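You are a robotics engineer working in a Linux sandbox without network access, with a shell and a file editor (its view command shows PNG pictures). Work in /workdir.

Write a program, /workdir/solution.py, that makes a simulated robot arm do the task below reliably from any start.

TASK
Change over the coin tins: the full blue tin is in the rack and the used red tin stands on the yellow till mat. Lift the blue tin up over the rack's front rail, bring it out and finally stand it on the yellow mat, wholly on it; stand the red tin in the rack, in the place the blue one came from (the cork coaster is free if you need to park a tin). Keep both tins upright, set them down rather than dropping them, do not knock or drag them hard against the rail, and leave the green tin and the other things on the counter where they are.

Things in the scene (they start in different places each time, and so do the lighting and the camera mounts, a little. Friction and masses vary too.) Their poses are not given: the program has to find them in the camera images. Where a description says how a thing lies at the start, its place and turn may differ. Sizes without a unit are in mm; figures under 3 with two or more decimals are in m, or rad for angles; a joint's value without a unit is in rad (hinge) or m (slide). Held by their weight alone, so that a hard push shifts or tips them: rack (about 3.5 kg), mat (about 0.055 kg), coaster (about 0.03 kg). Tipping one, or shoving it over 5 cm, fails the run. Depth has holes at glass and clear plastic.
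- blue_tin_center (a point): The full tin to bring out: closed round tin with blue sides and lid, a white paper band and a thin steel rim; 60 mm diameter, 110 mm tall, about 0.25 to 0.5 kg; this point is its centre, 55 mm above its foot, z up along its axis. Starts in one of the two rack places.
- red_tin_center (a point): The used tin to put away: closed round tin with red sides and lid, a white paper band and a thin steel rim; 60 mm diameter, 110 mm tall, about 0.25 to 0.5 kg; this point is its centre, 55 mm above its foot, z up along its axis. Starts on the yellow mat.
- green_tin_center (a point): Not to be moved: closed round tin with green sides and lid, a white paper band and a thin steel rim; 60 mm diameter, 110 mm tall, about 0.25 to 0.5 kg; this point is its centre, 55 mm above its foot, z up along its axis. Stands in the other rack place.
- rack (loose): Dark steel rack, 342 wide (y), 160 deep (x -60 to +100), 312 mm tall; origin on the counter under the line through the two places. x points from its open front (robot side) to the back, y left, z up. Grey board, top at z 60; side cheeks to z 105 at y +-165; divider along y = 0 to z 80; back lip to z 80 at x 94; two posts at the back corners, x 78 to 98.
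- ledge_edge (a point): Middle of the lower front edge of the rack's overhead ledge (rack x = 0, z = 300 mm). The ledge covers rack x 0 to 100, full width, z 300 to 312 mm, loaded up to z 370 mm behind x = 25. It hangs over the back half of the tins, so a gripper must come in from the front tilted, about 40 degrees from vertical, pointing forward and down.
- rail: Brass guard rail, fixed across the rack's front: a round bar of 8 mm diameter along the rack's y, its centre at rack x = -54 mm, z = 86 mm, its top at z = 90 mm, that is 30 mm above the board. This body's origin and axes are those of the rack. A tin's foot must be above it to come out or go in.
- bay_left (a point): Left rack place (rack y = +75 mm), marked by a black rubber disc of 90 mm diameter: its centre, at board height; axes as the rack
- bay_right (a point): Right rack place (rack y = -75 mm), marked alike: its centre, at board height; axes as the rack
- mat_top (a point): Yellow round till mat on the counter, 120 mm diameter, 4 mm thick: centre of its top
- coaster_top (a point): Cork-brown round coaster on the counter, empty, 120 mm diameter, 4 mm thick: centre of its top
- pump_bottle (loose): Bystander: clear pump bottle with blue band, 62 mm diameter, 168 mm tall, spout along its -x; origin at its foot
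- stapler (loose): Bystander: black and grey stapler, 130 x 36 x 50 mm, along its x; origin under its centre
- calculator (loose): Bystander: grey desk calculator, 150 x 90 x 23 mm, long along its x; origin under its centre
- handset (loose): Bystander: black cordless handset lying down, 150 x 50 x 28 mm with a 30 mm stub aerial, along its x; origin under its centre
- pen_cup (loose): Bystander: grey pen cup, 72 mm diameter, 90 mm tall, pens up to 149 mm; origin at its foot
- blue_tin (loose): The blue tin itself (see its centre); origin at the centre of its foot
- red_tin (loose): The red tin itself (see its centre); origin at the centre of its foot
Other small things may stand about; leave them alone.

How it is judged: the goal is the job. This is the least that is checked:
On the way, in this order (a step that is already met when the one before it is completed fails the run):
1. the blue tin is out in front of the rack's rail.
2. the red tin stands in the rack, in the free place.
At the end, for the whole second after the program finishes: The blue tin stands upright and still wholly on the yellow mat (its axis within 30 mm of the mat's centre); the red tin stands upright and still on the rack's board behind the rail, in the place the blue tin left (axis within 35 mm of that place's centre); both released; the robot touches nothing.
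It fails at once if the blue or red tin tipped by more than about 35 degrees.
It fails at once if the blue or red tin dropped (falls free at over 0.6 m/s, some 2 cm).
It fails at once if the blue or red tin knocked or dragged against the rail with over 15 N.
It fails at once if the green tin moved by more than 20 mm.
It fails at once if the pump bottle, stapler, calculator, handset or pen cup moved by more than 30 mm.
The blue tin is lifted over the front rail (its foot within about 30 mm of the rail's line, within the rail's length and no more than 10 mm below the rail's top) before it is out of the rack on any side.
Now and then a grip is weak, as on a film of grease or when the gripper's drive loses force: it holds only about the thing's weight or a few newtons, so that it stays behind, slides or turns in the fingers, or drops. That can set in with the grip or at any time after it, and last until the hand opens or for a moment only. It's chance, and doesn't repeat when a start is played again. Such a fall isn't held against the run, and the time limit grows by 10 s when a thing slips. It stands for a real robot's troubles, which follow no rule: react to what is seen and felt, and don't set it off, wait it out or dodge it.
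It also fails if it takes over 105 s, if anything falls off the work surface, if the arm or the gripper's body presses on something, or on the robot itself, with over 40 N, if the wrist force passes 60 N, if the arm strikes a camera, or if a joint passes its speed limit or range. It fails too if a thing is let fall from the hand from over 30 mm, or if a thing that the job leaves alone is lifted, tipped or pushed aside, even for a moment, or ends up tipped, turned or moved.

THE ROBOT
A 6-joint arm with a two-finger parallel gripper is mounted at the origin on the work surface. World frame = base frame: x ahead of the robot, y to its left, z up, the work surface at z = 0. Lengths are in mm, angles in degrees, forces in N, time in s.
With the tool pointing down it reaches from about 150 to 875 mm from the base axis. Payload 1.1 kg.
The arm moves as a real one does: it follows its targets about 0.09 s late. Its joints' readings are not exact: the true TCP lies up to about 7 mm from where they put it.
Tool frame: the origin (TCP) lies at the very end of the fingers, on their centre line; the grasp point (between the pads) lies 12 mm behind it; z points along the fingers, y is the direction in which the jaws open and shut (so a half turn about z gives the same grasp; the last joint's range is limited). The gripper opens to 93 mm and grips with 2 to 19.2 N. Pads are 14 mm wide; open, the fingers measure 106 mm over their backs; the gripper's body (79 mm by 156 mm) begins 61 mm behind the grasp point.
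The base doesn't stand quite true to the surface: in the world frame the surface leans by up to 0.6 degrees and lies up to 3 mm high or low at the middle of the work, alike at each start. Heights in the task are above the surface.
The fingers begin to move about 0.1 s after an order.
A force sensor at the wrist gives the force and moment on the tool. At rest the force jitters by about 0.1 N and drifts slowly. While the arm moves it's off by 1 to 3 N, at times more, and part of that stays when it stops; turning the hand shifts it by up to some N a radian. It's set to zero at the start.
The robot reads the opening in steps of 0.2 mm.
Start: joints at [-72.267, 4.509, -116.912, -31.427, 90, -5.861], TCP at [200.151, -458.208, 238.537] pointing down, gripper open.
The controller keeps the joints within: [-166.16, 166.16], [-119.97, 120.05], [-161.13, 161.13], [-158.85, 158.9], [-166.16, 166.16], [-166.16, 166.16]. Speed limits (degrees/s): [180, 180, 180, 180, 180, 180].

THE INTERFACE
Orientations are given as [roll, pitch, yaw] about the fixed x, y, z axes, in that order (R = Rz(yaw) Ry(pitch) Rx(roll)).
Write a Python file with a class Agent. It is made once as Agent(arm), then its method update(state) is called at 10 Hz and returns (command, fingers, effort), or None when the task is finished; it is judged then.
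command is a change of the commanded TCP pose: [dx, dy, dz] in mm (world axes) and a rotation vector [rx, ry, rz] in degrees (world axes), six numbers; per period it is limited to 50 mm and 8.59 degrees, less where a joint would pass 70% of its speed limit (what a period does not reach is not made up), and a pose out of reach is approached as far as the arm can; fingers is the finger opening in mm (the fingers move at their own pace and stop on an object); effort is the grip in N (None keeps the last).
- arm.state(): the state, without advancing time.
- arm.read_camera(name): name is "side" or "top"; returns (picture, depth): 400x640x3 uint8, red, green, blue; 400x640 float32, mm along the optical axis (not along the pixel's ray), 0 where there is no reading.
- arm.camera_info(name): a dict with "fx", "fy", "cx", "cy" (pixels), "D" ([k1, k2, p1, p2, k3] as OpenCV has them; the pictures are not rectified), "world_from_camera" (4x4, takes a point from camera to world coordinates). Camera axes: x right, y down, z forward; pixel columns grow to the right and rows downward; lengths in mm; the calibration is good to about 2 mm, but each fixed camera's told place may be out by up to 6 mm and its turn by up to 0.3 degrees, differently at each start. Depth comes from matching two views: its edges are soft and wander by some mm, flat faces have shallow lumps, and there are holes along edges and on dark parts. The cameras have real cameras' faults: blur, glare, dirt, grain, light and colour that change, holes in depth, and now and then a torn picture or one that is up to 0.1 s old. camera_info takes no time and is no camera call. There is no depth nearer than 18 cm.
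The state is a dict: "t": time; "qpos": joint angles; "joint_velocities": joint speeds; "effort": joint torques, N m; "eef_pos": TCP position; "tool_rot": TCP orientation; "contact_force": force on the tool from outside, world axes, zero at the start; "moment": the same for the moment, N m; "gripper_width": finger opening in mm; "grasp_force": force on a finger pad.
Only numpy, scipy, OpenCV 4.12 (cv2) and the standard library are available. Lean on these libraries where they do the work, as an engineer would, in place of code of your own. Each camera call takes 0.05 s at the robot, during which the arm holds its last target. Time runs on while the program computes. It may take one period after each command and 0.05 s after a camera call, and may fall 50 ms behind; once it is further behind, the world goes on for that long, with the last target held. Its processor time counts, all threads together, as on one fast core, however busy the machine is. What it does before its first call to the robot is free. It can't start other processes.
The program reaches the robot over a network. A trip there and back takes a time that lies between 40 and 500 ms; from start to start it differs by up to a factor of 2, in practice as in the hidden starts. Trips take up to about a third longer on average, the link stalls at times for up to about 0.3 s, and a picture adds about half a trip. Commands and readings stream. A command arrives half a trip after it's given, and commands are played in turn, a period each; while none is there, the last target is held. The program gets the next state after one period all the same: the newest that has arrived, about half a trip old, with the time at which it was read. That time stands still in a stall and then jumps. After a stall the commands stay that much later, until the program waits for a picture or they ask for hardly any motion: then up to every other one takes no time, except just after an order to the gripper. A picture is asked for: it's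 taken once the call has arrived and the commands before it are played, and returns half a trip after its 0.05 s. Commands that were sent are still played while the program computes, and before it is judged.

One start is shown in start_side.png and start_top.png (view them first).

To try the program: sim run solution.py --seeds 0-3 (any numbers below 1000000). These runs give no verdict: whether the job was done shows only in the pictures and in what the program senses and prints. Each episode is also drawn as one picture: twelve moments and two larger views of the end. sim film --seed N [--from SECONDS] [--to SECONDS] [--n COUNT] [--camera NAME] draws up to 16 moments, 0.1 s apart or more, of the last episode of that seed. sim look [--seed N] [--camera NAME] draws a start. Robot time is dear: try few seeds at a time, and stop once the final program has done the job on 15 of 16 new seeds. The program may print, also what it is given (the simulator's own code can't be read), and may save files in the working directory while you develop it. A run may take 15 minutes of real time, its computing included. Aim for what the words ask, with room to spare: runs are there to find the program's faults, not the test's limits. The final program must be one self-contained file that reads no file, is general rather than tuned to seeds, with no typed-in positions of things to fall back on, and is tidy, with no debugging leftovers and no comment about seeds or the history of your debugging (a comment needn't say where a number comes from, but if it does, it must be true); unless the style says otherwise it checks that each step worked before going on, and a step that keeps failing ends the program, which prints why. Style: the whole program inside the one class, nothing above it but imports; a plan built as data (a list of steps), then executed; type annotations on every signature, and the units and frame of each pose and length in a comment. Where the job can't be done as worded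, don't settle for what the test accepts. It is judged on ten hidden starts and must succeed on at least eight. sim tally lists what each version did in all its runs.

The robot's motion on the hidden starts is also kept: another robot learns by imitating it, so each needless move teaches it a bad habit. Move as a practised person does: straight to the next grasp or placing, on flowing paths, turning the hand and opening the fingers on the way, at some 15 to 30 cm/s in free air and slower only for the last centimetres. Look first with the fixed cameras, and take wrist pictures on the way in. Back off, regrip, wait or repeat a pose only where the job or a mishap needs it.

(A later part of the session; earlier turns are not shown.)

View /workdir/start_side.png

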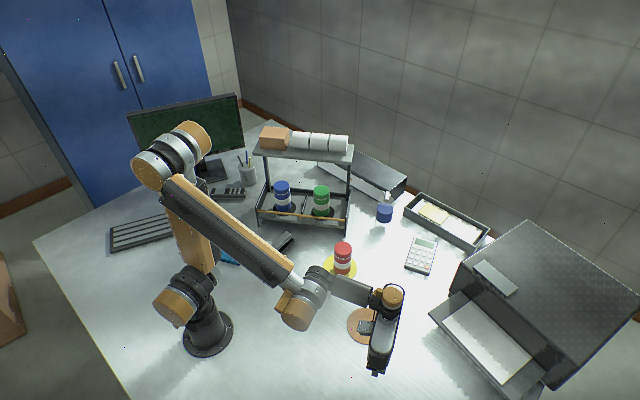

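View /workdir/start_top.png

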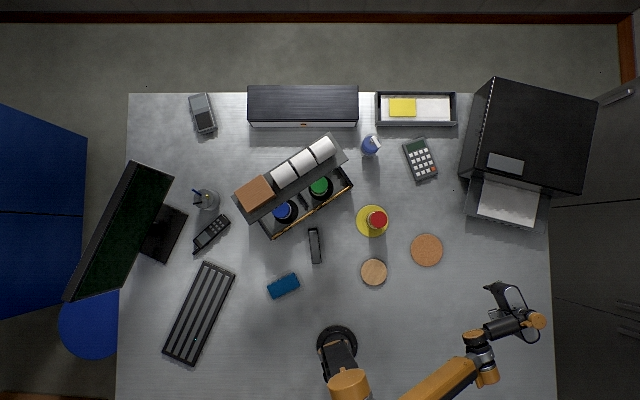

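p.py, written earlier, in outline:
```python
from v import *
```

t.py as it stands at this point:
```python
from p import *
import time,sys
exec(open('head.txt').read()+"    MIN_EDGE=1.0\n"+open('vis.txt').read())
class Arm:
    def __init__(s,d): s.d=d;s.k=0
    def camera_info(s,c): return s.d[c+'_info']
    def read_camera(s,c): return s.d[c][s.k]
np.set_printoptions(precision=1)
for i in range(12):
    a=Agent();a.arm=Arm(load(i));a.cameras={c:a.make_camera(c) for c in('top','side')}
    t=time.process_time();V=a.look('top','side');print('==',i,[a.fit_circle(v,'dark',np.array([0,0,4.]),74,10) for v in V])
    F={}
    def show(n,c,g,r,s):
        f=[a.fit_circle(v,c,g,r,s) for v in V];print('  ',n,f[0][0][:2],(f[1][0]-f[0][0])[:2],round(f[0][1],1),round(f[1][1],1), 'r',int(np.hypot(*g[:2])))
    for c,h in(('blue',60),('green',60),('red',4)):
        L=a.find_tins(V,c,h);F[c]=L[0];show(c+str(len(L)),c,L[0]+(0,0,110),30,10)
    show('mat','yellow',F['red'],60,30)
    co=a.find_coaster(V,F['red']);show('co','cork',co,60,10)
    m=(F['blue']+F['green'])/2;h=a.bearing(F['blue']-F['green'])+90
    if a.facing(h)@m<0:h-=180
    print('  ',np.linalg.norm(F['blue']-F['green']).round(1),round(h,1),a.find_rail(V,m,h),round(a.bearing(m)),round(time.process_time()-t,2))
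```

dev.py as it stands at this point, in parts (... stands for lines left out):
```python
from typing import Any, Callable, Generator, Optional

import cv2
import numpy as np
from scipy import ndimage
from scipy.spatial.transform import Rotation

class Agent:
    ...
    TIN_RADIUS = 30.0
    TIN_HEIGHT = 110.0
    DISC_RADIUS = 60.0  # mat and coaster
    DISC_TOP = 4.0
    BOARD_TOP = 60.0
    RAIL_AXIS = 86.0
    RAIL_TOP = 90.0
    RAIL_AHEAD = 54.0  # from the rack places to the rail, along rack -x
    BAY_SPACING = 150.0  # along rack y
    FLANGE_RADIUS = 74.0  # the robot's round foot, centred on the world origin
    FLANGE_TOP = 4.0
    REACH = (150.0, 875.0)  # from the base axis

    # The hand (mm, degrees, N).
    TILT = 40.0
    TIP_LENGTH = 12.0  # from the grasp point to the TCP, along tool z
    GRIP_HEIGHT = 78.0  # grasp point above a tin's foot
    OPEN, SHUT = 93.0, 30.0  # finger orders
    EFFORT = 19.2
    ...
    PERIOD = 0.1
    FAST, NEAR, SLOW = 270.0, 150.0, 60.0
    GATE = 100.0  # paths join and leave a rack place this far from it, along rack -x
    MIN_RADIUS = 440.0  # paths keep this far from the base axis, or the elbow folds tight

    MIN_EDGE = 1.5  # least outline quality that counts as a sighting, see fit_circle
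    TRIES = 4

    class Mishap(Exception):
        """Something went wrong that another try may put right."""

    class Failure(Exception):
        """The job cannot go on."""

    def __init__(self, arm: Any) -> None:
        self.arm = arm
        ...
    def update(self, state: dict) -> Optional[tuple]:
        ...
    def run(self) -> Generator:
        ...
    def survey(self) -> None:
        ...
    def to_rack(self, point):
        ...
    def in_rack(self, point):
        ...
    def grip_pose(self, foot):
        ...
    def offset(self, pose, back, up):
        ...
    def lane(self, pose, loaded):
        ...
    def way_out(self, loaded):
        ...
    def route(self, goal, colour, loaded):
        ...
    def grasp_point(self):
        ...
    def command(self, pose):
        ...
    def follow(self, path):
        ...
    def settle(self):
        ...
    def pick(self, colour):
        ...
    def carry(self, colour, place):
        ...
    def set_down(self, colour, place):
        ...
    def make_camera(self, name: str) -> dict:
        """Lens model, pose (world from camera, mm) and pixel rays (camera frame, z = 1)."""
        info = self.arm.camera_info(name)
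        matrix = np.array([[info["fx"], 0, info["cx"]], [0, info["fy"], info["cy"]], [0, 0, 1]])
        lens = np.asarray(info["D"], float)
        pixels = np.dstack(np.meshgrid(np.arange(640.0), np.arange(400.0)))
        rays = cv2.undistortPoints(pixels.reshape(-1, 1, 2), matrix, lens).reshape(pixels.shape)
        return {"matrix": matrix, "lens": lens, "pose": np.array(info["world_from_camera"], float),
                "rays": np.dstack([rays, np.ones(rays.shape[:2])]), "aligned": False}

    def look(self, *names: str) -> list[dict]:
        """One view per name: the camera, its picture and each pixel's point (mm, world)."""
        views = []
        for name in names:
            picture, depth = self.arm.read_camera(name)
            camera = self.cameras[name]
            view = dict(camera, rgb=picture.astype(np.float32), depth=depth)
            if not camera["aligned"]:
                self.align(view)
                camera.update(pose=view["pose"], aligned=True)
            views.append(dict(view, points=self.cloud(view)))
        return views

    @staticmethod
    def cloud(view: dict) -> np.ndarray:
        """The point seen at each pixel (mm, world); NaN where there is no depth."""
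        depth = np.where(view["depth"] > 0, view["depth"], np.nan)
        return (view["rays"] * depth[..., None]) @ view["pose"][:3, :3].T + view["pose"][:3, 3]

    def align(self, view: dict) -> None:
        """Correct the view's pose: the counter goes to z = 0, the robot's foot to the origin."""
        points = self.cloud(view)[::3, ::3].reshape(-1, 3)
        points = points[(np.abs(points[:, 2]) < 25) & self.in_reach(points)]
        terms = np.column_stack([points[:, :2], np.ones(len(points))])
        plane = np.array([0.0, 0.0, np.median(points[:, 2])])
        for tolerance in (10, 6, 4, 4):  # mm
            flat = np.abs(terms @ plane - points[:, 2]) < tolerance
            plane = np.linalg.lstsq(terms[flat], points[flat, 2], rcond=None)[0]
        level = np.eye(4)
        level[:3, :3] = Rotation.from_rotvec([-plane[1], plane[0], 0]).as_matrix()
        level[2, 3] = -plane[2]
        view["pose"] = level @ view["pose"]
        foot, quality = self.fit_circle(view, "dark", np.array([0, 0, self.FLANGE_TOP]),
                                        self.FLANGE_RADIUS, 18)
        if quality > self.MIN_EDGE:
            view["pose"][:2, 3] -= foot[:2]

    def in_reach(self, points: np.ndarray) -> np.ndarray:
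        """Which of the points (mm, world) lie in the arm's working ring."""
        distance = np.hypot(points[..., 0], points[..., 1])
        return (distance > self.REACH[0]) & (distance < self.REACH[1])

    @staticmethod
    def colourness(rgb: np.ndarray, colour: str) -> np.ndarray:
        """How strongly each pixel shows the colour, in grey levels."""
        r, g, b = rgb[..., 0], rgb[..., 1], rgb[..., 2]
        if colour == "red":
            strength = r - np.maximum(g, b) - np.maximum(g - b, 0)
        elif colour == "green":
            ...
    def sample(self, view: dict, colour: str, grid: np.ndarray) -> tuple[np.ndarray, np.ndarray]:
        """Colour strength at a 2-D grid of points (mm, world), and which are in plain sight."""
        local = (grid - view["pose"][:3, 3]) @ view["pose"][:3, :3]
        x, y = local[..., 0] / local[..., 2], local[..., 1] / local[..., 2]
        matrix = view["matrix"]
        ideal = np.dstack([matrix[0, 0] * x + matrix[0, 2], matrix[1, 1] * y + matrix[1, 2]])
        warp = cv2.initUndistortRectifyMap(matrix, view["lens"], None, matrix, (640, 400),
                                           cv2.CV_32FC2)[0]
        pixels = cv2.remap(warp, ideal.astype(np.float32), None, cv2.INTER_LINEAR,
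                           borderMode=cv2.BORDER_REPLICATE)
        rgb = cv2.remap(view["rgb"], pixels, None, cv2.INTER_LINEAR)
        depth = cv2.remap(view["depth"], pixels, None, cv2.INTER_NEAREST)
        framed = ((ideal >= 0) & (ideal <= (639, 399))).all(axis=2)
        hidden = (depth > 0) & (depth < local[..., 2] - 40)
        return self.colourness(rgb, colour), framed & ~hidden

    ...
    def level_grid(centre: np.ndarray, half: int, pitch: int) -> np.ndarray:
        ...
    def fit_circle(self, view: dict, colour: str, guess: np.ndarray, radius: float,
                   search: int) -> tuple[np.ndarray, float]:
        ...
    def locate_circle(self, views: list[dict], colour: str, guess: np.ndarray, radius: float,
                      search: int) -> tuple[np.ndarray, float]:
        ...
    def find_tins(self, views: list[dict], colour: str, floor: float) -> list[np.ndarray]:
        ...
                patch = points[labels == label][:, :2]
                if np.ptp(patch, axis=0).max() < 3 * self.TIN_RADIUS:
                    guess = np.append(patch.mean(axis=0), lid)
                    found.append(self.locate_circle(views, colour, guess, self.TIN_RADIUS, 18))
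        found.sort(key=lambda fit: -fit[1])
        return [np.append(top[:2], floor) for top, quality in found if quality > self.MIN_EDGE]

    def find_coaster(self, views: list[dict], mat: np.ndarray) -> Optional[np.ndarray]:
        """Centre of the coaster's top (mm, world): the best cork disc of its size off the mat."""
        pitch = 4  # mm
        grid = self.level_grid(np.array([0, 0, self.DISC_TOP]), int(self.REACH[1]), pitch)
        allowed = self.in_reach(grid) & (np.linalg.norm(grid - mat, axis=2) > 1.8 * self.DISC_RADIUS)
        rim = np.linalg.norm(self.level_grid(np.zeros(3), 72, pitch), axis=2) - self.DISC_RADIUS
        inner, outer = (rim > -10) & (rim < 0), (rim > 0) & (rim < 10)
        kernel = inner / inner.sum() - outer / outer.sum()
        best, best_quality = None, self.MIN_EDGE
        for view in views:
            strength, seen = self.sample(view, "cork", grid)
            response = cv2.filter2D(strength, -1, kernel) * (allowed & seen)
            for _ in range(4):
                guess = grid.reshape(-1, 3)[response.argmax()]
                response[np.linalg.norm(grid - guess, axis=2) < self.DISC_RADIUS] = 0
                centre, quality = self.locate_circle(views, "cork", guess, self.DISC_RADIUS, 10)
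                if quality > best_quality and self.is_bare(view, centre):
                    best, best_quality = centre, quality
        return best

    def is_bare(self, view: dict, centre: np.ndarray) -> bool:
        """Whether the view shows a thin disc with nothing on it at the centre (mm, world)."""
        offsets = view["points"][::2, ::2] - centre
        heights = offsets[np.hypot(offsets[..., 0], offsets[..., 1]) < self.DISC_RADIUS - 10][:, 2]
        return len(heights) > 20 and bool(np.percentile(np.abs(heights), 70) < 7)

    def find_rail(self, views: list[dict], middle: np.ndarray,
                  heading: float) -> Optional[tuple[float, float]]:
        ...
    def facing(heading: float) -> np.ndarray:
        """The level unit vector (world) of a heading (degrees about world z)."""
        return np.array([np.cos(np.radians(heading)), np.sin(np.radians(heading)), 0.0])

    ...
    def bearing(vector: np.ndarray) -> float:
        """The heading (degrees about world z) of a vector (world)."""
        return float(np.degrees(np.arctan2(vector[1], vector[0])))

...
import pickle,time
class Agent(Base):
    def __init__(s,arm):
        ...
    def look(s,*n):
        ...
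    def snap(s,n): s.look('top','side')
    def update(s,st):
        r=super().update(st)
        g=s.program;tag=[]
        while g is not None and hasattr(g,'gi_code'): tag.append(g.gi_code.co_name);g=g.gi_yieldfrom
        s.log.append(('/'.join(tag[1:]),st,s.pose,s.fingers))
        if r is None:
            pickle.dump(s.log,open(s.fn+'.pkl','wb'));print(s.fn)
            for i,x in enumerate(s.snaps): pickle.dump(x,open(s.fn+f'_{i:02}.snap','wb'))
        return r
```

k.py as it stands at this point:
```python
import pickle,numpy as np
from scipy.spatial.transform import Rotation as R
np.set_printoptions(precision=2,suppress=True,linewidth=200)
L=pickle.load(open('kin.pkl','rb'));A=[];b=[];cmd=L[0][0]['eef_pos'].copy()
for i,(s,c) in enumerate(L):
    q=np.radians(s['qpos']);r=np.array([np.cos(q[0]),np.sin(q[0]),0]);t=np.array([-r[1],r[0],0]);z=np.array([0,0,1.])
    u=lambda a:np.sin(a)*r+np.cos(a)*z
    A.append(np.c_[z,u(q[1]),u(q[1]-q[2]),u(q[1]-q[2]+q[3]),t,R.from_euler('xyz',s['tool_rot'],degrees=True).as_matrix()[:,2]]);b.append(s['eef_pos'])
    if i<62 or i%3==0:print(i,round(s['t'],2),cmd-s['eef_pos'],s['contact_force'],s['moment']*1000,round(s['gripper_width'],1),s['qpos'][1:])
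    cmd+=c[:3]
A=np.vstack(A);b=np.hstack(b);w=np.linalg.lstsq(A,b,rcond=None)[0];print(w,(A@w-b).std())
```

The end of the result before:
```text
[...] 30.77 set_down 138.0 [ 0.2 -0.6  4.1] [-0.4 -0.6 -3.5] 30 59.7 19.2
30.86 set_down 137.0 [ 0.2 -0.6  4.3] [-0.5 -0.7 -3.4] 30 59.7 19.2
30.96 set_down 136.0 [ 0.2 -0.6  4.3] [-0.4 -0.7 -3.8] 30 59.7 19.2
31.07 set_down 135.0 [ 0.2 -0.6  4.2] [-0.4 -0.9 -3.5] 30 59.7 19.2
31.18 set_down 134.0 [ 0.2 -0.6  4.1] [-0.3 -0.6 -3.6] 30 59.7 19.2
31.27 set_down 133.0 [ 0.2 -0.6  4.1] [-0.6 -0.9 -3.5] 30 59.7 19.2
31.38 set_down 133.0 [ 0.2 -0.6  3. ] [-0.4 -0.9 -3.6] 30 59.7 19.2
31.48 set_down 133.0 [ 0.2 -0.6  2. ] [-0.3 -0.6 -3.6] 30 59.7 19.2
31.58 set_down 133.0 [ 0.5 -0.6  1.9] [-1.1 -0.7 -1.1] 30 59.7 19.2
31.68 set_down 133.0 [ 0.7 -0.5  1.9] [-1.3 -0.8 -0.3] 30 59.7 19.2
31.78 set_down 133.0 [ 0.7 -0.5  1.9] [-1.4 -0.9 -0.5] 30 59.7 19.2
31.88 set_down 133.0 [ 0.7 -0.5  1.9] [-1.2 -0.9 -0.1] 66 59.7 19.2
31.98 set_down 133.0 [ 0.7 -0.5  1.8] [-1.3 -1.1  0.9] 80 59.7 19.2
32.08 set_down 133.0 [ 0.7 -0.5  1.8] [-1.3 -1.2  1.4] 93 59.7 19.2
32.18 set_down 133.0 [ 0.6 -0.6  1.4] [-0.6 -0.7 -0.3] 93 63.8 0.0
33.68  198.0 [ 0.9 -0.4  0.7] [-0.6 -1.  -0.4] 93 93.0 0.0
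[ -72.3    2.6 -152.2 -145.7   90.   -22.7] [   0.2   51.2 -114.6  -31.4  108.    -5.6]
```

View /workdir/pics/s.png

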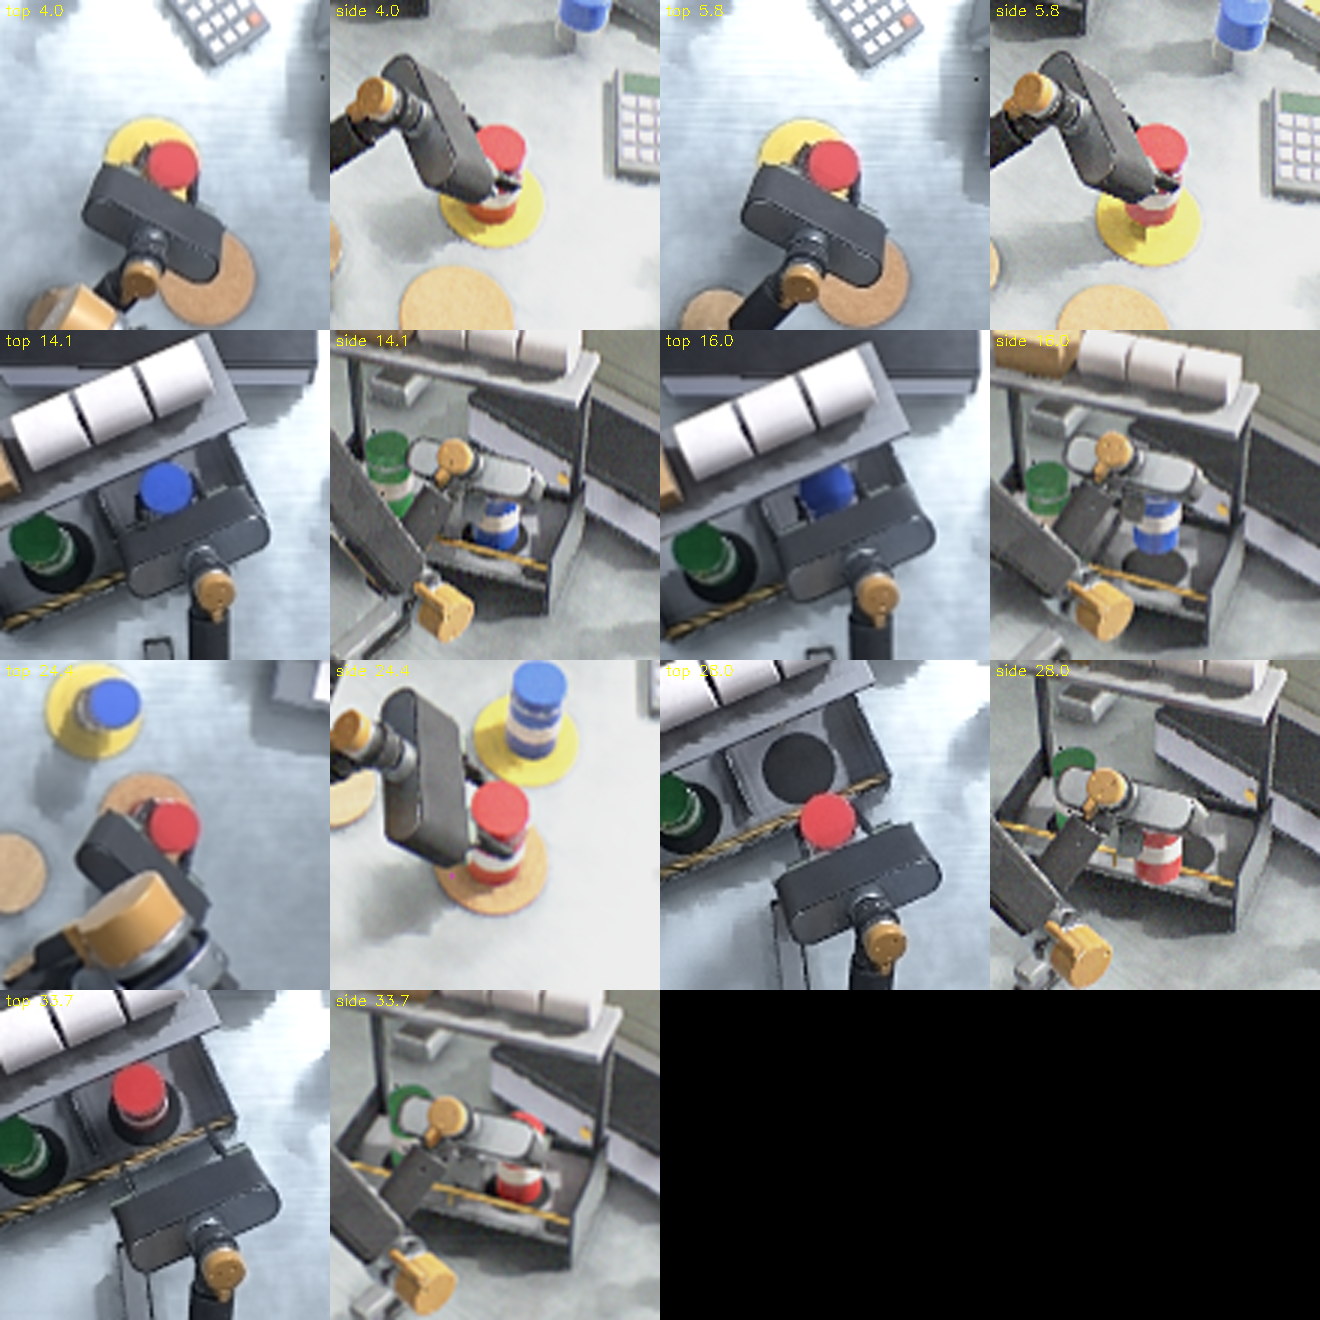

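```bash
cd /workdir; cat > main.txt <<'E'
    # The hand.
    TILT = 40.0  # degrees from vertical
    TIP_LENGTH = 12.0  # mm from the grasp point to the TCP, along tool z
    TIP_DROP = 14.0  # mm from the grasp point down to the tilted fingers' lowest corner
    GRIP_HEIGHT = 78.0  # mm from a tin's foot up to the grasp point
    OPEN, SHUT = 93.0, 45.0  # mm, finger orders
    EFFORT = 19.2  # N

    # Paths.
    PERIOD = 0.1  # s
    BLEND = 0.6  # s over which starts, stops and corners are rounded
    FAST, NEAR, SLOW = 270.0, 150.0, 45.0  # mm/s: in free air, beside things, setting down
    TURN_RATE = 50.0  # degrees/s
    LIFT = 54.0  # mm straight up; also takes the fingers clear of a tin that stays behind
    CLEARANCE = 25.0  # mm over whatever a path crosses
    GATE = 100.0  # mm along rack -x from a rack place to where paths join and leave it
    MIN_RADIUS = 440.0  # mm from the base axis; any nearer, the tilted hand folds the elbow tight

    # Checks.
    MIN_EDGE = 1.5  # least outline quality that counts as a sighting, see fit_circle
    PLACED = 20.0  # mm, level, from a place's centre within which a tin is well placed
    BUMP = 15.0  # N
    TRIES = 4

    class Mishap(Exception):
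        """Something went wrong that another try may put right."""

    def __init__(self, arm: Any) -> None:
        self.arm = arm
        self.cameras = {name: self.make_camera(name) for name in ("top", "side")}
        self.state = arm.state()

        # The commanded hand: TCP (mm, world), its rotation (world), hand pose, fingers (mm).
        self.tcp = np.array(self.state["eef_pos"], float)
        self.turn = Rotation.from_euler("xyz", self.state["tool_rot"], degrees=True)
        self.pose = np.array([*self.grasp_point(), self.state["tool_rot"][2], 0.0])
        self.stride = np.zeros(5)  # the last period's change of hand pose
        self.fingers = self.OPEN
        self.tare = np.zeros(3)  # wrist force with the hand empty (N, world)

        # The scene, filled in by survey (mm, world).
        self.tins: dict[str, np.ndarray] = {}  # centres of the feet
        self.places: dict[str, np.ndarray] = {}  # where a foot is to stand
        self.unsure: set[str] = set()  # tins to find again before reaching for them
        self.obstacles = np.empty((0, 3))
        self.rack_origin = np.zeros(3)
        self.rack_heading = 0.0  # degrees about world z, of rack x

        plan = [
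            (self.survey,),
            (self.move_tin, "red", "coaster"),
            (self.move_tin, "blue", "mat"),
            (self.move_tin, "red", "bay"),
            (self.inspect, {"blue": "mat", "red": "bay"}),
        ]
        self.program = self.execute(plan)

    def update(self, state: dict) -> Optional[tuple]:
        self.state = state
        return next(self.program, None)

    def execute(self, plan: list[tuple]) -> Iterator[tuple]:
        """Run the steps in turn, one command a period; a step that keeps failing ends the job."""
        for step, *arguments in plan:
            name = " ".join([step.__name__, *map(str, arguments)])
            for attempt in range(1, self.TRIES + 1):
                try:
                    yield from step(*arguments)
                    break
                except self.Mishap as mishap:
                    print(f"{self.state['t']:.1f} s, {name}, try {attempt}: {mishap}")
            else:
                print(f"Stopped: '{name}' keeps failing, for the reasons above.")
                return
        print("Done: the blue tin is on the mat and the red tin is in the rack.")

    # ------------------------------------------------------------------ steps of the plan

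    def survey(self) -> Iterator[tuple]:
        """Find the tins, the rack, the three places and whatever stands in the way."""
        views = self.look("top", "side", align=True)
        blues, greens = (self.find_tins(views, tint, self.BOARD_TOP) for tint in ("blue", "green"))
        pairs = [(blue, green) for blue in blues for green in greens
                 if abs(self.gap(blue, green) - self.BAY_SPACING) < 30]
        reds = self.find_tins(views, "red", self.DISC_TOP)
        if not pairs or not reds:
            raise self.Mishap("not all three tins are to be seen")
        (blue, green), red = pairs[0], reds[0]
        self.tins = {"blue": blue, "green": green, "red": red}

        middle = (blue + green) / 2 * (1, 1, 0)
        inward = np.cross(blue - green, (0, 0, 1))
        rail = self.find_rail(views, middle, self.bearing(inward * (inward @ middle)))
        if rail is None:
            raise self.Mishap("the rack's rail is not to be seen")
        self.rack_heading, ahead = rail
        self.rack_origin = middle + (self.RAIL_AHEAD - ahead) * self.facing(self.rack_heading)
        side = np.sign(self.to_rack(blue)[1])
        bay = self.from_rack(3.0, side * self.BAY_SPACING / 2, self.BOARD_TOP)  # shy of the rail

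        mat, quality = self.locate_circle(views, "yellow", red, self.DISC_RADIUS, 25)
        if quality < self.MIN_EDGE:
            mat = red  # where glare hides the mat's outline, the tin standing on it marks it
        coaster = self.find_coaster(views, mat)
        if coaster is None:
            raise self.Mishap("the coaster is not to be seen")
        self.places = {"mat": mat, "coaster": coaster, "bay": bay}
        self.obstacles = self.find_obstacles(views[0])
        yield self.command(self.pose)

    def move_tin(self, colour: str, place: str) -> Iterator[tuple]:
        """Stand the tin on the place, starting from wherever an earlier try left things."""
        if not self.holding():
            if colour in self.unsure:
                yield from self.search(colour)
                if self.gap(self.tins[colour], self.places[place]) < self.PLACED:
                    return
            self.unsure.add(colour)
            yield from self.reach(colour, self.places[place])
            yield from self.grip()
            if self.in_rack(self.pose):
                yield from self.lift_above_rail(colour)
        goal = self.grip_pose(self.places[place], self.pose[4])
        yield from self.carry(colour, goal)
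        yield from self.set_down(colour, goal)
        yield from self.release()
        if abs(self.pose[2] - goal[2]) > 9:
            raise self.Mishap("the tin had slid in the fingers when it was set down")
        self.unsure.discard(colour)

    def inspect(self, wanted: dict[str, str]) -> Iterator[tuple]:
        """Draw the hand clear and see that each tin is on its place; correct one that is not."""
        yield from self.travel(self.way_out())
        views = self.look("top")
        for colour, place in wanted.items():
            if not self.spot(views, colour):
                yield from self.search(colour)
            miss = self.gap(self.tins[colour], self.places[place])
            if miss > self.PLACED:
                yield from self.move_tin(colour, place)
                raise self.Mishap(f"the {colour} tin stood {miss:.0f} mm off its place")

    # ------------------------------------------------------------------ handling a tin

    def reach(self, colour: str, destination: np.ndarray) -> Iterator[tuple]:
        """Bring the open fingers round the tin, tilted to suit its destination (mm, world) too."""
        foot = self.tins[colour]
        nearest = min(np.hypot(*foot[:2]), np.hypot(*destination[:2]))
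        tilt = self.TILT - np.clip((self.MIN_RADIUS - nearest) / 6, 0, 10)
        goal = self.grip_pose(foot, tilt)
        if self.gap(self.pose, goal) < 20 and abs(self.pose[3] - goal[3]) < 10:
            path = [(self.at_height(goal, self.pose[2]), self.NEAR)]
        else:
            path = self.way_out()
            start = path[-1][0] if path else self.pose
            path += self.crossing(start, self.stand_off(goal), colour, self.TIP_DROP)
            path.append((self.shifted(goal, 10, 12), self.NEAR))
        yield from self.travel(path + [(goal, self.NEAR / 2)])

    def grip(self) -> Iterator[tuple]:
        """Close gently on the tin and feel that it is held firmly."""
        forces = []
        for self.fingers in (78.0, 67.0, 57.0, self.SHUT):
            yield self.command(self.pose)
            forces.append(self.state["contact_force"])
        self.tare = np.median(forces, axis=0)
        firm = yield from self.wait_for(
            lambda: self.holding() and self.state["grasp_force"] > 0.6 * self.EFFORT)
        if not firm:
            yield from self.release()
            raise self.Mishap("the fingers got no firm hold of the tin")

    def lift_above_rail(self, colour: str) -> Iterator[tuple]:
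        """Raise the tin in its rack place; put it back if it hangs too low to pass the rail."""
        start = self.pose
        yield from self.travel([(self.shifted(start, 0, self.LIFT), self.NEAR)])
        lid = self.lid_height(self.look("top")[0], colour, self.pose)
        yield self.command(self.pose)
        yield from self.check_hold(colour)
        if lid is None:
            risen = self.force()[2] < -1.2
        else:
            risen = lid - self.TIN_HEIGHT > self.RAIL_TOP + 10
        if not risen:
            yield from self.set_down(colour, start)
            yield from self.release()
            raise self.Mishap("the tin did not rise with the hand")

    def carry(self, colour: str, goal: np.ndarray) -> Iterator[tuple]:
        """Take the held tin to just above the goal (hand pose), ending on the way down."""
        start = self.at_height(self.pose, max(self.pose[2], self.carry_height(self.pose)))
        end = self.at_height(goal, self.carry_height(goal))
        leaving, entering = [], []
        if self.in_rack(start):
            leaving = [(start, self.NEAR), (self.before_rack(start, self.RAIL_AHEAD), self.NEAR)]
            start = self.before_rack(start, self.GATE)
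        if self.in_rack(end):
            end = self.shifted(end, 0, 10)  # room for a tin that has crept down on the way
            entering = [(end, self.NEAR)]
            end = self.before_rack(end, self.GATE)
        path = leaving + self.crossing(start, end, colour, self.GRIP_HEIGHT) + entering
        path += [(self.shifted(goal, 0, 45), self.NEAR), (goal, self.SLOW)]
        for pose in self.blend(path):
            yield from self.check_hold(colour)
            if self.gap(self.pose, goal) < 0.5 and pose[2] < min(self.pose[2], goal[2] + 40):
                return
            yield from self.check_bump()
            yield self.command(pose)

    def set_down(self, colour: str, goal: np.ndarray) -> Iterator[tuple]:
        """Lower the tin towards the goal (hand pose) until the wrist feels it standing.

        Readings come late, so the target may lead the measured height only a little: that
        bounds the force on a tin that lands early, or on the lid of one that has just dropped.
        """
        last_time, last_height, waited = self.state["t"], np.inf, 0
        while waited < 8:
            yield from self.check_hold(colour)
            height = self.grasp_point()[2]
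            pressing = self.force()[2] > 2.0
            if self.state["t"] > last_time:
                if pressing and last_height - height < 0.8:
                    break
                last_time, last_height = self.state["t"], height
                waited += self.pose[2] <= goal[2] - 11
            lowest = max(min(goal[2] + 31, height - 15), min(goal[2] - 1, height - 5), goal[2] - 11)
            step = np.clip(0.35 * (self.pose[2] - goal[2]), 1.3, self.SLOW * self.PERIOD)
            step = 0.0 if pressing else np.clip(self.pose[2] - lowest, 0, step)
            yield self.command(self.shifted(self.pose, 0, -step))
        if self.force()[2] < -2.0:
            raise self.Mishap("nothing takes the tin's weight at its place")
        yield self.command(self.at_height(self.pose, self.grasp_point()[2] - 1.5))

    def release(self) -> Iterator[tuple]:
        """Open the fingers and feel that they have let go."""
        self.fingers = self.OPEN
        free = yield from self.wait_for(
            lambda: self.state["gripper_width"] > 2 * self.TIN_RADIUS + 5)
        if not free:
            raise self.Mishap("the fingers do not open")

    def check_hold(self, colour: str) -> Iterator[tuple]:
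        """Note where the held tin is; if it has gone, brake, rise a little and open the hand."""
        if self.holding():
            self.tins[colour] = self.grasp_point() - (0, 0, self.GRIP_HEIGHT)
            return
        self.fingers = self.OPEN
        height = max(self.pose[2], self.grasp_point()[2])
        for rise in (4, 8, 10):  # mm
            yield self.command(self.at_height(self.pose + 0.5 * self.stride, height + rise))
        yield from self.release()
        raise self.Mishap("the tin slipped out of the fingers")

    def check_bump(self) -> Iterator[tuple]:
        """If the hand has run into something, give way to it."""
        push = np.linalg.norm(self.force())
        if push > self.BUMP:
            eased = self.grasp_point() + 4 * self.force() / push
            yield self.command(np.append(eased, self.pose[3:]))
            yield from self.wait_for(lambda: np.linalg.norm(self.force()) < self.BUMP / 2)
            raise self.Mishap(f"the hand met something with {push:.0f} N")

    def search(self, colour: str) -> Iterator[tuple]:
        """Find the tin again, swinging the arm aside if it may be hiding it."""
        if self.spot(self.look("top", "side"), colour):
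            return
        path = self.way_out()
        start = path[-1][0] if path else self.pose
        heading = self.bearing(self.tins[colour])
        heading += 30 if heading < self.bearing(self.rack_origin) - 30 else -30
        aside = np.array([*(self.MIN_RADIUS - 30) * self.facing(heading)[:2],
                          self.BOARD_TOP + self.TIN_HEIGHT + 50, heading, self.TILT - 10])
        if self.gap(self.pose, aside) > 1:
            yield from self.travel(path + self.crossing(start, aside, colour, self.TIP_DROP))
        if not self.spot(self.look("top", "side"), colour):
            raise self.Mishap(f"the {colour} tin is not seen standing upright")

    # ------------------------------------------------------------------ feeling

    def grasp_point(self) -> np.ndarray:
        """The measured point between the pads (mm, world)."""
        turn = Rotation.from_euler("xyz", self.state["tool_rot"], degrees=True)
        return self.state["eef_pos"] - turn.apply([0, 0, self.TIP_LENGTH])

    def force(self) -> np.ndarray:
        """The force on the hand (N, world) beyond what it reads when empty."""
        return self.state["contact_force"] - self.tare

    def holding(self) -> bool:
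        """Whether the fingers are shut on something as wide as a tin."""
        return (self.fingers == self.SHUT
                and abs(self.state["gripper_width"] - 2 * self.TIN_RADIUS) < 7)

    def wait_for(self, condition: Callable[[], bool]) -> Generator[tuple, None, bool]:
        """Hold still until the condition is met, for 1.2 s at most; returns whether it was."""
        for _ in range(12):
            if condition():
                return True
            yield self.command(self.pose)
        return condition()

    # ------------------------------------------------------------------ paths
    # A path is a list of (hand pose, speed in mm/s on the way to it).

    def grip_pose(self, foot: np.ndarray, tilt: float) -> np.ndarray:
        """The hand pose that holds a tin with its foot there (mm, world) at the tilt (degrees)."""
        heading = self.rack_heading if self.in_rack(foot) else self.bearing(foot)
        return np.array([foot[0], foot[1], foot[2] + self.GRIP_HEIGHT, heading, tilt])

    def carry_height(self, pose: np.ndarray) -> float:
        """Height (mm, world) of the grasp point with a tin lifted off what lies under the pose."""
        floor = self.BOARD_TOP if self.in_rack(pose) else self.DISC_TOP
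        return floor + self.GRIP_HEIGHT + self.LIFT

    def stand_off(self, pose: np.ndarray) -> np.ndarray:
        """The hand pose, up and back from this one, at which open fingers are clear of a tin."""
        raised = self.at_height(pose, max(pose[2], self.carry_height(pose) + 18))
        if self.in_rack(pose):
            return self.before_rack(raised, self.GATE - 10)
        return self.shifted(raised, 25, 0)

    def way_out(self) -> list[tuple]:
        """The path that frees the open hand; empty if it is in free air."""
        clear = self.stand_off(self.pose)
        return [(clear, self.NEAR)] if self.in_rack(self.pose) or clear[2] > self.pose[2] else []

    def crossing(self, start: np.ndarray, end: np.ndarray, colour: str, hang: float) -> list[tuple]:
        """The path between two hand poses, arched over everything but the tin of that colour.

        `hang` is how far (mm) the hand or its load reaches below the grasp point.
        """
        line = np.linspace(start, end, 25)
        radius = np.hypot(line[:, 0], line[:, 1])
        least = min(radius[0], radius[-1], self.MIN_RADIUS)
        line[:, :2] *= np.maximum(least / radius, 1)[:, None]
        lids = [foot + self.TIN_RADIUS * self.facing(angle) + (0, 0, self.TIN_HEIGHT + 5)
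                for other, foot in self.tins.items() if other != colour and not self.in_rack(foot)
                for angle in range(0, 360, 30)]
        tops = np.vstack([self.obstacles, *lids])
        under = cdist(line[:, :2], tops[:, :2]) < 2 * self.TIN_RADIUS
        heights = np.maximum(line[:, 2], (under * tops[:, 2]).max(axis=1) + self.CLEARANCE + hang)
        for _ in range(300):  # pull the profile taut over its high points
            heights[1:-1] = np.maximum(heights[1:-1], (heights[:-2] + heights[2:]) / 2)
        line[:, 2] = heights
        return [(line[0], self.NEAR)] + [(pose, self.FAST) for pose in line[1:]]

    def blend(self, path: list[tuple]) -> np.ndarray:
        """One hand pose a period along the path, with its ends and corners rounded."""
        poses = np.array([self.pose] + [pose for pose, _ in path])
        legs = np.diff(poses, axis=0)
        spans = np.maximum(np.linalg.norm(legs[:, :3], axis=1) / [speed for _, speed in path],
                           np.linalg.norm(legs[:, 3:], axis=1) / self.TURN_RATE)
        times = np.append(0, np.cumsum(spans + 1e-6))
        ticks = np.arange(self.PERIOD, times[-1] + self.BLEND - 0.05, self.PERIOD) + 0.05
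        window = np.hanning(31)
        moments = ticks[:, None] - np.linspace(0, self.BLEND, len(window))
        return np.column_stack([np.interp(moments, times, column) @ window / window.sum()
                                for column in poses.T])

    def travel(self, path: list[tuple]) -> Iterator[tuple]:
        """Follow the path, feeling for collisions."""
        for pose in self.blend(path) if path else []:
            yield from self.check_bump()
            yield self.command(pose)

    def command(self, pose: np.ndarray) -> tuple:
        """This period's order to the robot, which takes its target to the hand pose."""
        turn = Rotation.from_euler("xyz", [180, -pose[4], pose[3]], degrees=True)
        tcp = pose[:3] + turn.apply([0, 0, self.TIP_LENGTH])
        change = np.append(tcp - self.tcp, (turn * self.turn.inv()).as_rotvec(degrees=True))
        self.stride, self.pose, self.tcp, self.turn = pose - self.pose, pose, tcp, turn
        return change, self.fingers, self.EFFORT

    # ------------------------------------------------------------------ geometry

    @staticmethod
    def facing(heading: float) -> np.ndarray:
        """The level unit vector (world) of a heading (degrees about world z)."""
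        return np.array([np.cos(np.radians(heading)), np.sin(np.radians(heading)), 0.0])

    @staticmethod
    def bearing(vector: np.ndarray) -> float:
        """The heading (degrees about world z) of a vector (world)."""
        return float(np.degrees(np.arctan2(vector[1], vector[0])))

    @staticmethod
    def gap(one: np.ndarray, other: np.ndarray) -> float:
        """The level distance (mm) between two points or hand poses (world)."""
        return float(np.linalg.norm(one[:2] - other[:2]))

    @staticmethod
    def at_height(pose: np.ndarray, height: float) -> np.ndarray:
        """The hand pose with its grasp point at that height (mm, world)."""
        return np.array([pose[0], pose[1], height, pose[3], pose[4]])

    def shifted(self, pose: np.ndarray, back: float, up: float) -> np.ndarray:
        """The hand pose moved against its heading and along world z (both mm)."""
        return np.append(pose[:3] - back * self.facing(pose[3]) + (0, 0, up), pose[3:])

    def before_rack(self, pose: np.ndarray, distance: float) -> np.ndarray:
        """The hand pose moved along rack x to x = -distance (mm, rack)."""
        _, y, z = self.to_rack(pose)
        return np.append(self.from_rack(-distance, y, z), pose[3:])

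    def to_rack(self, point: np.ndarray) -> np.ndarray:
        """A point or hand pose (mm, world) as a point in the rack frame (mm)."""
        turn = Rotation.from_euler("z", -self.rack_heading, degrees=True)
        return turn.apply(point[:3] - self.rack_origin)

    def from_rack(self, x: float, y: float, z: float) -> np.ndarray:
        """A point of the rack frame (mm) in the world frame (mm)."""
        turn = Rotation.from_euler("z", self.rack_heading, degrees=True)
        return self.rack_origin + turn.apply([x, y, z])

    def in_rack(self, point: np.ndarray) -> bool:
        """Whether a point or hand pose (mm, world) is over the rack's board, behind the rail."""
        x, y, _ = self.to_rack(point)
        return -self.RAIL_AHEAD < x < self.RACK_BACK and abs(y) < self.CHEEK_SIDE

E
python3 - <<'E'
h=open('head.txt').read()
h=h.replace("Generator, Optional","Generator, Iterator, Optional").replace("from scipy.spatial.t","from scipy.spatial.distance import cdist\nfrom scipy.spatial.t")
h=h.replace("    FLANGE_RADIUS","    RACK_BACK = 100.0  # rack x\n    CHEEK_SIDE = 165.0  # rack y, either way\n    CHEEK_TOP = 105.0\n    FLANGE_RADIUS")
v=open('vis.txt').read()
v=v[:v.index("    @staticmethod\n    def facing")]
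v=v.replace(', "aligned": False}','}').replace("*names: str)","*names: str, align: bool = False)").replace('if not camera["aligned"]:','if align:').replace('camera.update(pose=view["pose"], aligned=True)','camera["pose"] = view["pose"]')
v=v.replace('''        warp = cv2.initUndistortRectifyMap(matrix, view["lens"], None, matrix, (640, 400),
                                           cv2.CV_32FC2)[0]
''','').replace("cv2.remap(warp,",'cv2.remap(view["warp"],')
v=v.replace('''        return {"matrix": matrix, "lens": lens,''','''        warp = cv2.initUndistortRectifyMap(matrix, lens, None, matrix, (640, 400), cv2.CV_32FC2)[0]
        return {"matrix": matrix, "warp": warp,''')
v=v.replace('''    def find_coaster(''','''    def spot(self, views: list[dict], colour: str) -> bool:
        """Update the tin's position if it is seen standing near where it was last known to be."""
        feet = [foot for floor in (self.DISC_TOP, self.BOARD_TOP)
                for foot in self.find_tins(views, colour, floor)
                if self.in_rack(foot) == (floor == self.BOARD_TOP)
                and self.gap(foot, self.tins[colour]) < 200]
        if feet:
            self.tins[colour] = min(feet, key=lambda foot: self.gap(foot, self.tins[colour]))
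            self.unsure.discard(colour)
        return bool(feet)

    def lid_height(self, view: dict, colour: str, pose: np.ndarray) -> Optional[float]:
        """Height (mm, world) of the lid of the tin held at the hand pose; None if it is hidden."""
        points = view["points"]
        on_axis = np.linalg.norm(points[..., :2] - pose[:2], axis=2) < self.TIN_RADIUS - 5
        heights = points[on_axis & (self.colourness(view["rgb"], colour) > 10)][:, 2]
        heights = heights[heights < pose[2] + self.TIN_HEIGHT / 2]
        return float(np.median(heights)) if len(heights) >= 25 else None

    def find_coaster(''')
v=v.replace('''Whether the view shows a thin disc with nothing on it at the centre (mm, world)."""''','''Whether nothing stands up from a thin disc at the centre (mm, world)."""''').replace("len(heights) > 20 and bool(","len(heights) < 20 or bool(")
v+='''    def find_obstacles(self, view: dict) -> np.ndarray:
        """Points (mm, world) on top of the low things a path may cross, the tins left out."""
        points = view["points"].copy()
        points[..., 2] = cv2.medianBlur(np.nan_to_num(points[..., 2]).astype(np.float32), 5)
        points = points[::2, ::2].reshape(-1, 3)
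        points = points[self.in_reach(points) & (points[:, 2] > 15) & (points[:, 2] < 180)]
        feet = np.array(list(self.tins.values()))
        points = points[cdist(points[:, :2], feet[:, :2]).min(axis=1) > self.DISC_RADIUS]
        # The rail and the cheeks are too thin to show well in depth.
        rail = [self.from_rack(-self.RAIL_AHEAD, y, self.RAIL_TOP)
                for y in np.linspace(-self.CHEEK_SIDE, self.CHEEK_SIDE, 18)]
        cheeks = [self.from_rack(x, y, self.CHEEK_TOP) for y in (-self.CHEEK_SIDE, self.CHEEK_SIDE)
                  for x in np.linspace(-self.RAIL_AHEAD, self.RACK_BACK, 9)]
        return np.vstack([points, rail, cheeks])
'''
open('solution.py','w').write(h+open('main.txt').read()+v)
E
cat > dbg.txt <<'E'

Base=Agent
import pickle,time
class Agent(Base):
    def __init__(s,arm):
        s.log=[];s.snaps=[];s.fn=f'/workdir/logs/{time.time_ns()%10**14//10**9}_{int(arm.camera_info("top")["world_from_camera"][0,3]*1000)%10000}';super().__init__(arm)
    def look(s,*n,**k):
        V=super().look(*n,**k)
        for c,v in zip(n,V): s.snaps.append((c,len(s.log),s.pose,dict(matrix=v['matrix'],pose=v['pose'],info=s.arm.camera_info(c)),v['rgb'].astype('uint8'),v['depth']))
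        return V
    def lid_height(s,*a):
        r=super().lid_height(*a);print('lid',r);return r
    def inject(s,r,tag): return r
    def update(s,st):
        r=super().update(st)
        g=s.program;tag=[]
        while g is not None and hasattr(g,'gi_code'): tag.append(g.gi_code.co_name);g=g.gi_yieldfrom
        s.log.append(('/'.join(tag[2:]),st,s.pose,s.fingers))
        if r is None:
            pickle.dump(s.log,open(s.fn+'.pkl','wb'))
            q=np.array([x[1]['qpos'] for x in s.log])
            if s.places:print(s.fn[14:],'miss',(s.tins['blue']-s.places['mat']).round(),s.to_rack(s.tins['red']).round(),'q34',q.min(0)[2:4].round(),{k:(round(np.hypot(*p[:2])),round(s.bearing(p))) for k,p in s.places.items()})
            for i,x in enumerate(s.snaps): pickle.dump(x,open(s.fn+f'_{i:02}.snap','wb'))
            return r
        return s.inject(r,tag)
E
cat > t.py <<'E'
from p import *
from solution import Agent
class Arm:
    def __init__(s,d,k): s.d=d;s.k=k
    def state(s): return s.d['state']
    def camera_info(s,c): return s.d[c+'_info']
    def read_camera(s,c): return s.d[c][s.k]
np.set_printoptions(precision=0)
for i in range(12):
  o=[]
  for k in range(3):
    a=Agent(Arm(load(i),k));next(a.survey());o.append(np.hstack([p[:2] for p in [*a.tins.values(),*a.places.values()]]+[a.rack_heading]))
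  V=a.look('top','side')
  print(i,np.ptp(o,axis=0),'false blue',a.find_tins(V,'blue',4),a.find_tins(V,'red',60),'2nd',(c:=a.find_coaster(V,a.places['coaster'])),a.places['mat'])
  g=lambda n:a.at_height(a.grip_pose(a.places[n],40),a.carry_height(a.places[n]))
  for s,e in((g('mat'),g('coaster')),(a.before_rack(g('bay'),100),g('mat'))):print('    ',np.array([p[2]-78 for p,_ in a.crossing(s,e,'red',78)])[::2])
E
python3 t.py
```

```text
0 [0. 1. 2. 2. 0. 1. 0. 1. 0. 1. 0. 1. 0.] false blue [] [] 2nd [289.  15.   4.] [ 403. -413.    4.]
     [58. 58. 58. 58. 58. 58. 58. 58. 58. 58. 58. 58. 58.]
     [115. 113. 108. 103.  98.  93.  88.  83.  78.  73.  68.  63.  58.]
1 [1. 0. 1. 1. 0. 0. 1. 0. 0. 0. 1. 1. 0.] false blue [] [] 2nd None [ 347. -377.    4.]
     [58. 58. 58. 58. 58. 58. 58. 58. 58. 58. 58. 58. 58.]
     [115. 110. 105. 101.  96.  91.  86.  82.  77.  72.  67.  63.  58.]
2 [1. 1. 0. 1. 1. 1. 1. 1. 1. 0. 1. 1. 0.] false blue [] [] 2nd None [ 405. -371.    4.]
     [58. 58. 58. 58. 58. 58. 58. 58. 58. 58. 58. 58. 58.]
     [115. 115. 112. 107. 101.  96.  90.  85.  80.  74.  69.  63.  58.]
3 [1. 0. 1. 1. 1. 0. 2. 1. 2. 1. 2. 1. 0.] false blue [array([558.,  24.,   4.])] [] 2nd None [ 436. -264.    4.]
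     [58. 58. 58. 58. 58. 58. 58. 58. 58. 58. 58. 58. 58.]
     [115. 115. 110. 105.  99.  94.  89.  84.  79.  73.  68.  63.  58.]
4 [1. 1. 1. 1. 1. 1. 1. 1. 0. 1. 1. 1. 0.] false blue [array([615., 128.,   4.])] [] 2nd None [ 470. -319.    4.]
     [58. 58. 58. 58. 58. 58. 58. 58. 58. 58. 58. 58. 58.]
     [115. 113. 108. 103.  98.  93.  88.  83.  78.  73.  68.  63.  58.]
5 [1. 0. 1. 1. 0. 1. 1. 0. 1. 0. 1. 1. 0.] false blue [] [] 2nd None [555. -61.   4.]
     [58. 58. 58. 58. 58. 58. 58. 58. 58. 58. 58. 58. 58.]
     [115. 115. 115. 115. 115. 111. 104.  96.  88.  81.  73.  66.  58.]
6 [1. 1. 1. 1. 2. 0. 2. 0. 2. 0. 1. 1. 0.] false blue [] [] 2nd None [ 509. -309.    4.]
     [58. 58. 58. 58. 58. 58. 58. 58. 58. 58. 58. 58. 58.]
     [115. 115. 110. 105.  99.  94.  89.  84.  79.  73.  68.  63.  58.]
7 [2. 1. 3. 3. 1. 1. 2. 2. 2. 1. 0. 1. 0.] false blue [array([604.,  71.,   4.]), array([645., 104.,   4.])] [] 2nd None [ 464. -249.    4.]
     [58. 58. 58. 58. 58. 58. 58. 58. 58. 58. 58. 58. 58.]
     [115. 113. 108. 103.  98.  93.  88.  83.  78.  73.  68.  63.  58.]
8 [0. 1. 1. 1. 0. 0. 1. 1. 0. 0. 0. 0. 0.] false blue [] [] 2nd None [ 555. -168.    4.]
     [58. 58. 58. 58. 58. 58. 58. 58. 58. 58. 58. 58. 58.]
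     [115. 115. 115. 109. 104.  98.  92.  86.  81.  75.  69.  64.  58.]
9 [2. 1. 1. 1. 1. 1. 1. 1. 0. 1. 1. 1. 0.] false blue [array([542., 151.,   4.])] [] 2nd None [ 536. -146.    4.]
     [58. 58. 58. 58. 58. 58. 58. 58. 58. 58. 58. 58. 58.]
     [115. 115. 115. 112. 106. 100.  94.  88.  82.  76.  70.  64.  58.]
10 [1. 0. 1. 1. 2. 1. 1. 0. 1. 0. 1. 1. 0.] false blue [array([603., 328.,   4.])] [] 2nd None [574. -80.   4.]
     [58. 58. 58. 58. 58. 58. 58. 58. 58. 58. 58. 58. 58.]
     [115. 115. 115. 115. 109. 102.  96.  90.  83.  77.  71.  64.  58.]
11 [2. 1. 2. 0. 2. 2. 1. 1. 1. 1. 1. 1. 0.] false blue [] [] 2nd [ 431. -390.    4.] [ 423. -389.    4.]
     [58. 58. 58. 58. 58. 58. 58. 58. 58. 58. 58. 58. 58.]
     [115. 113. 108. 103.  98.  93.  88.  83.  78.  73.  68.  63.  58.]
```

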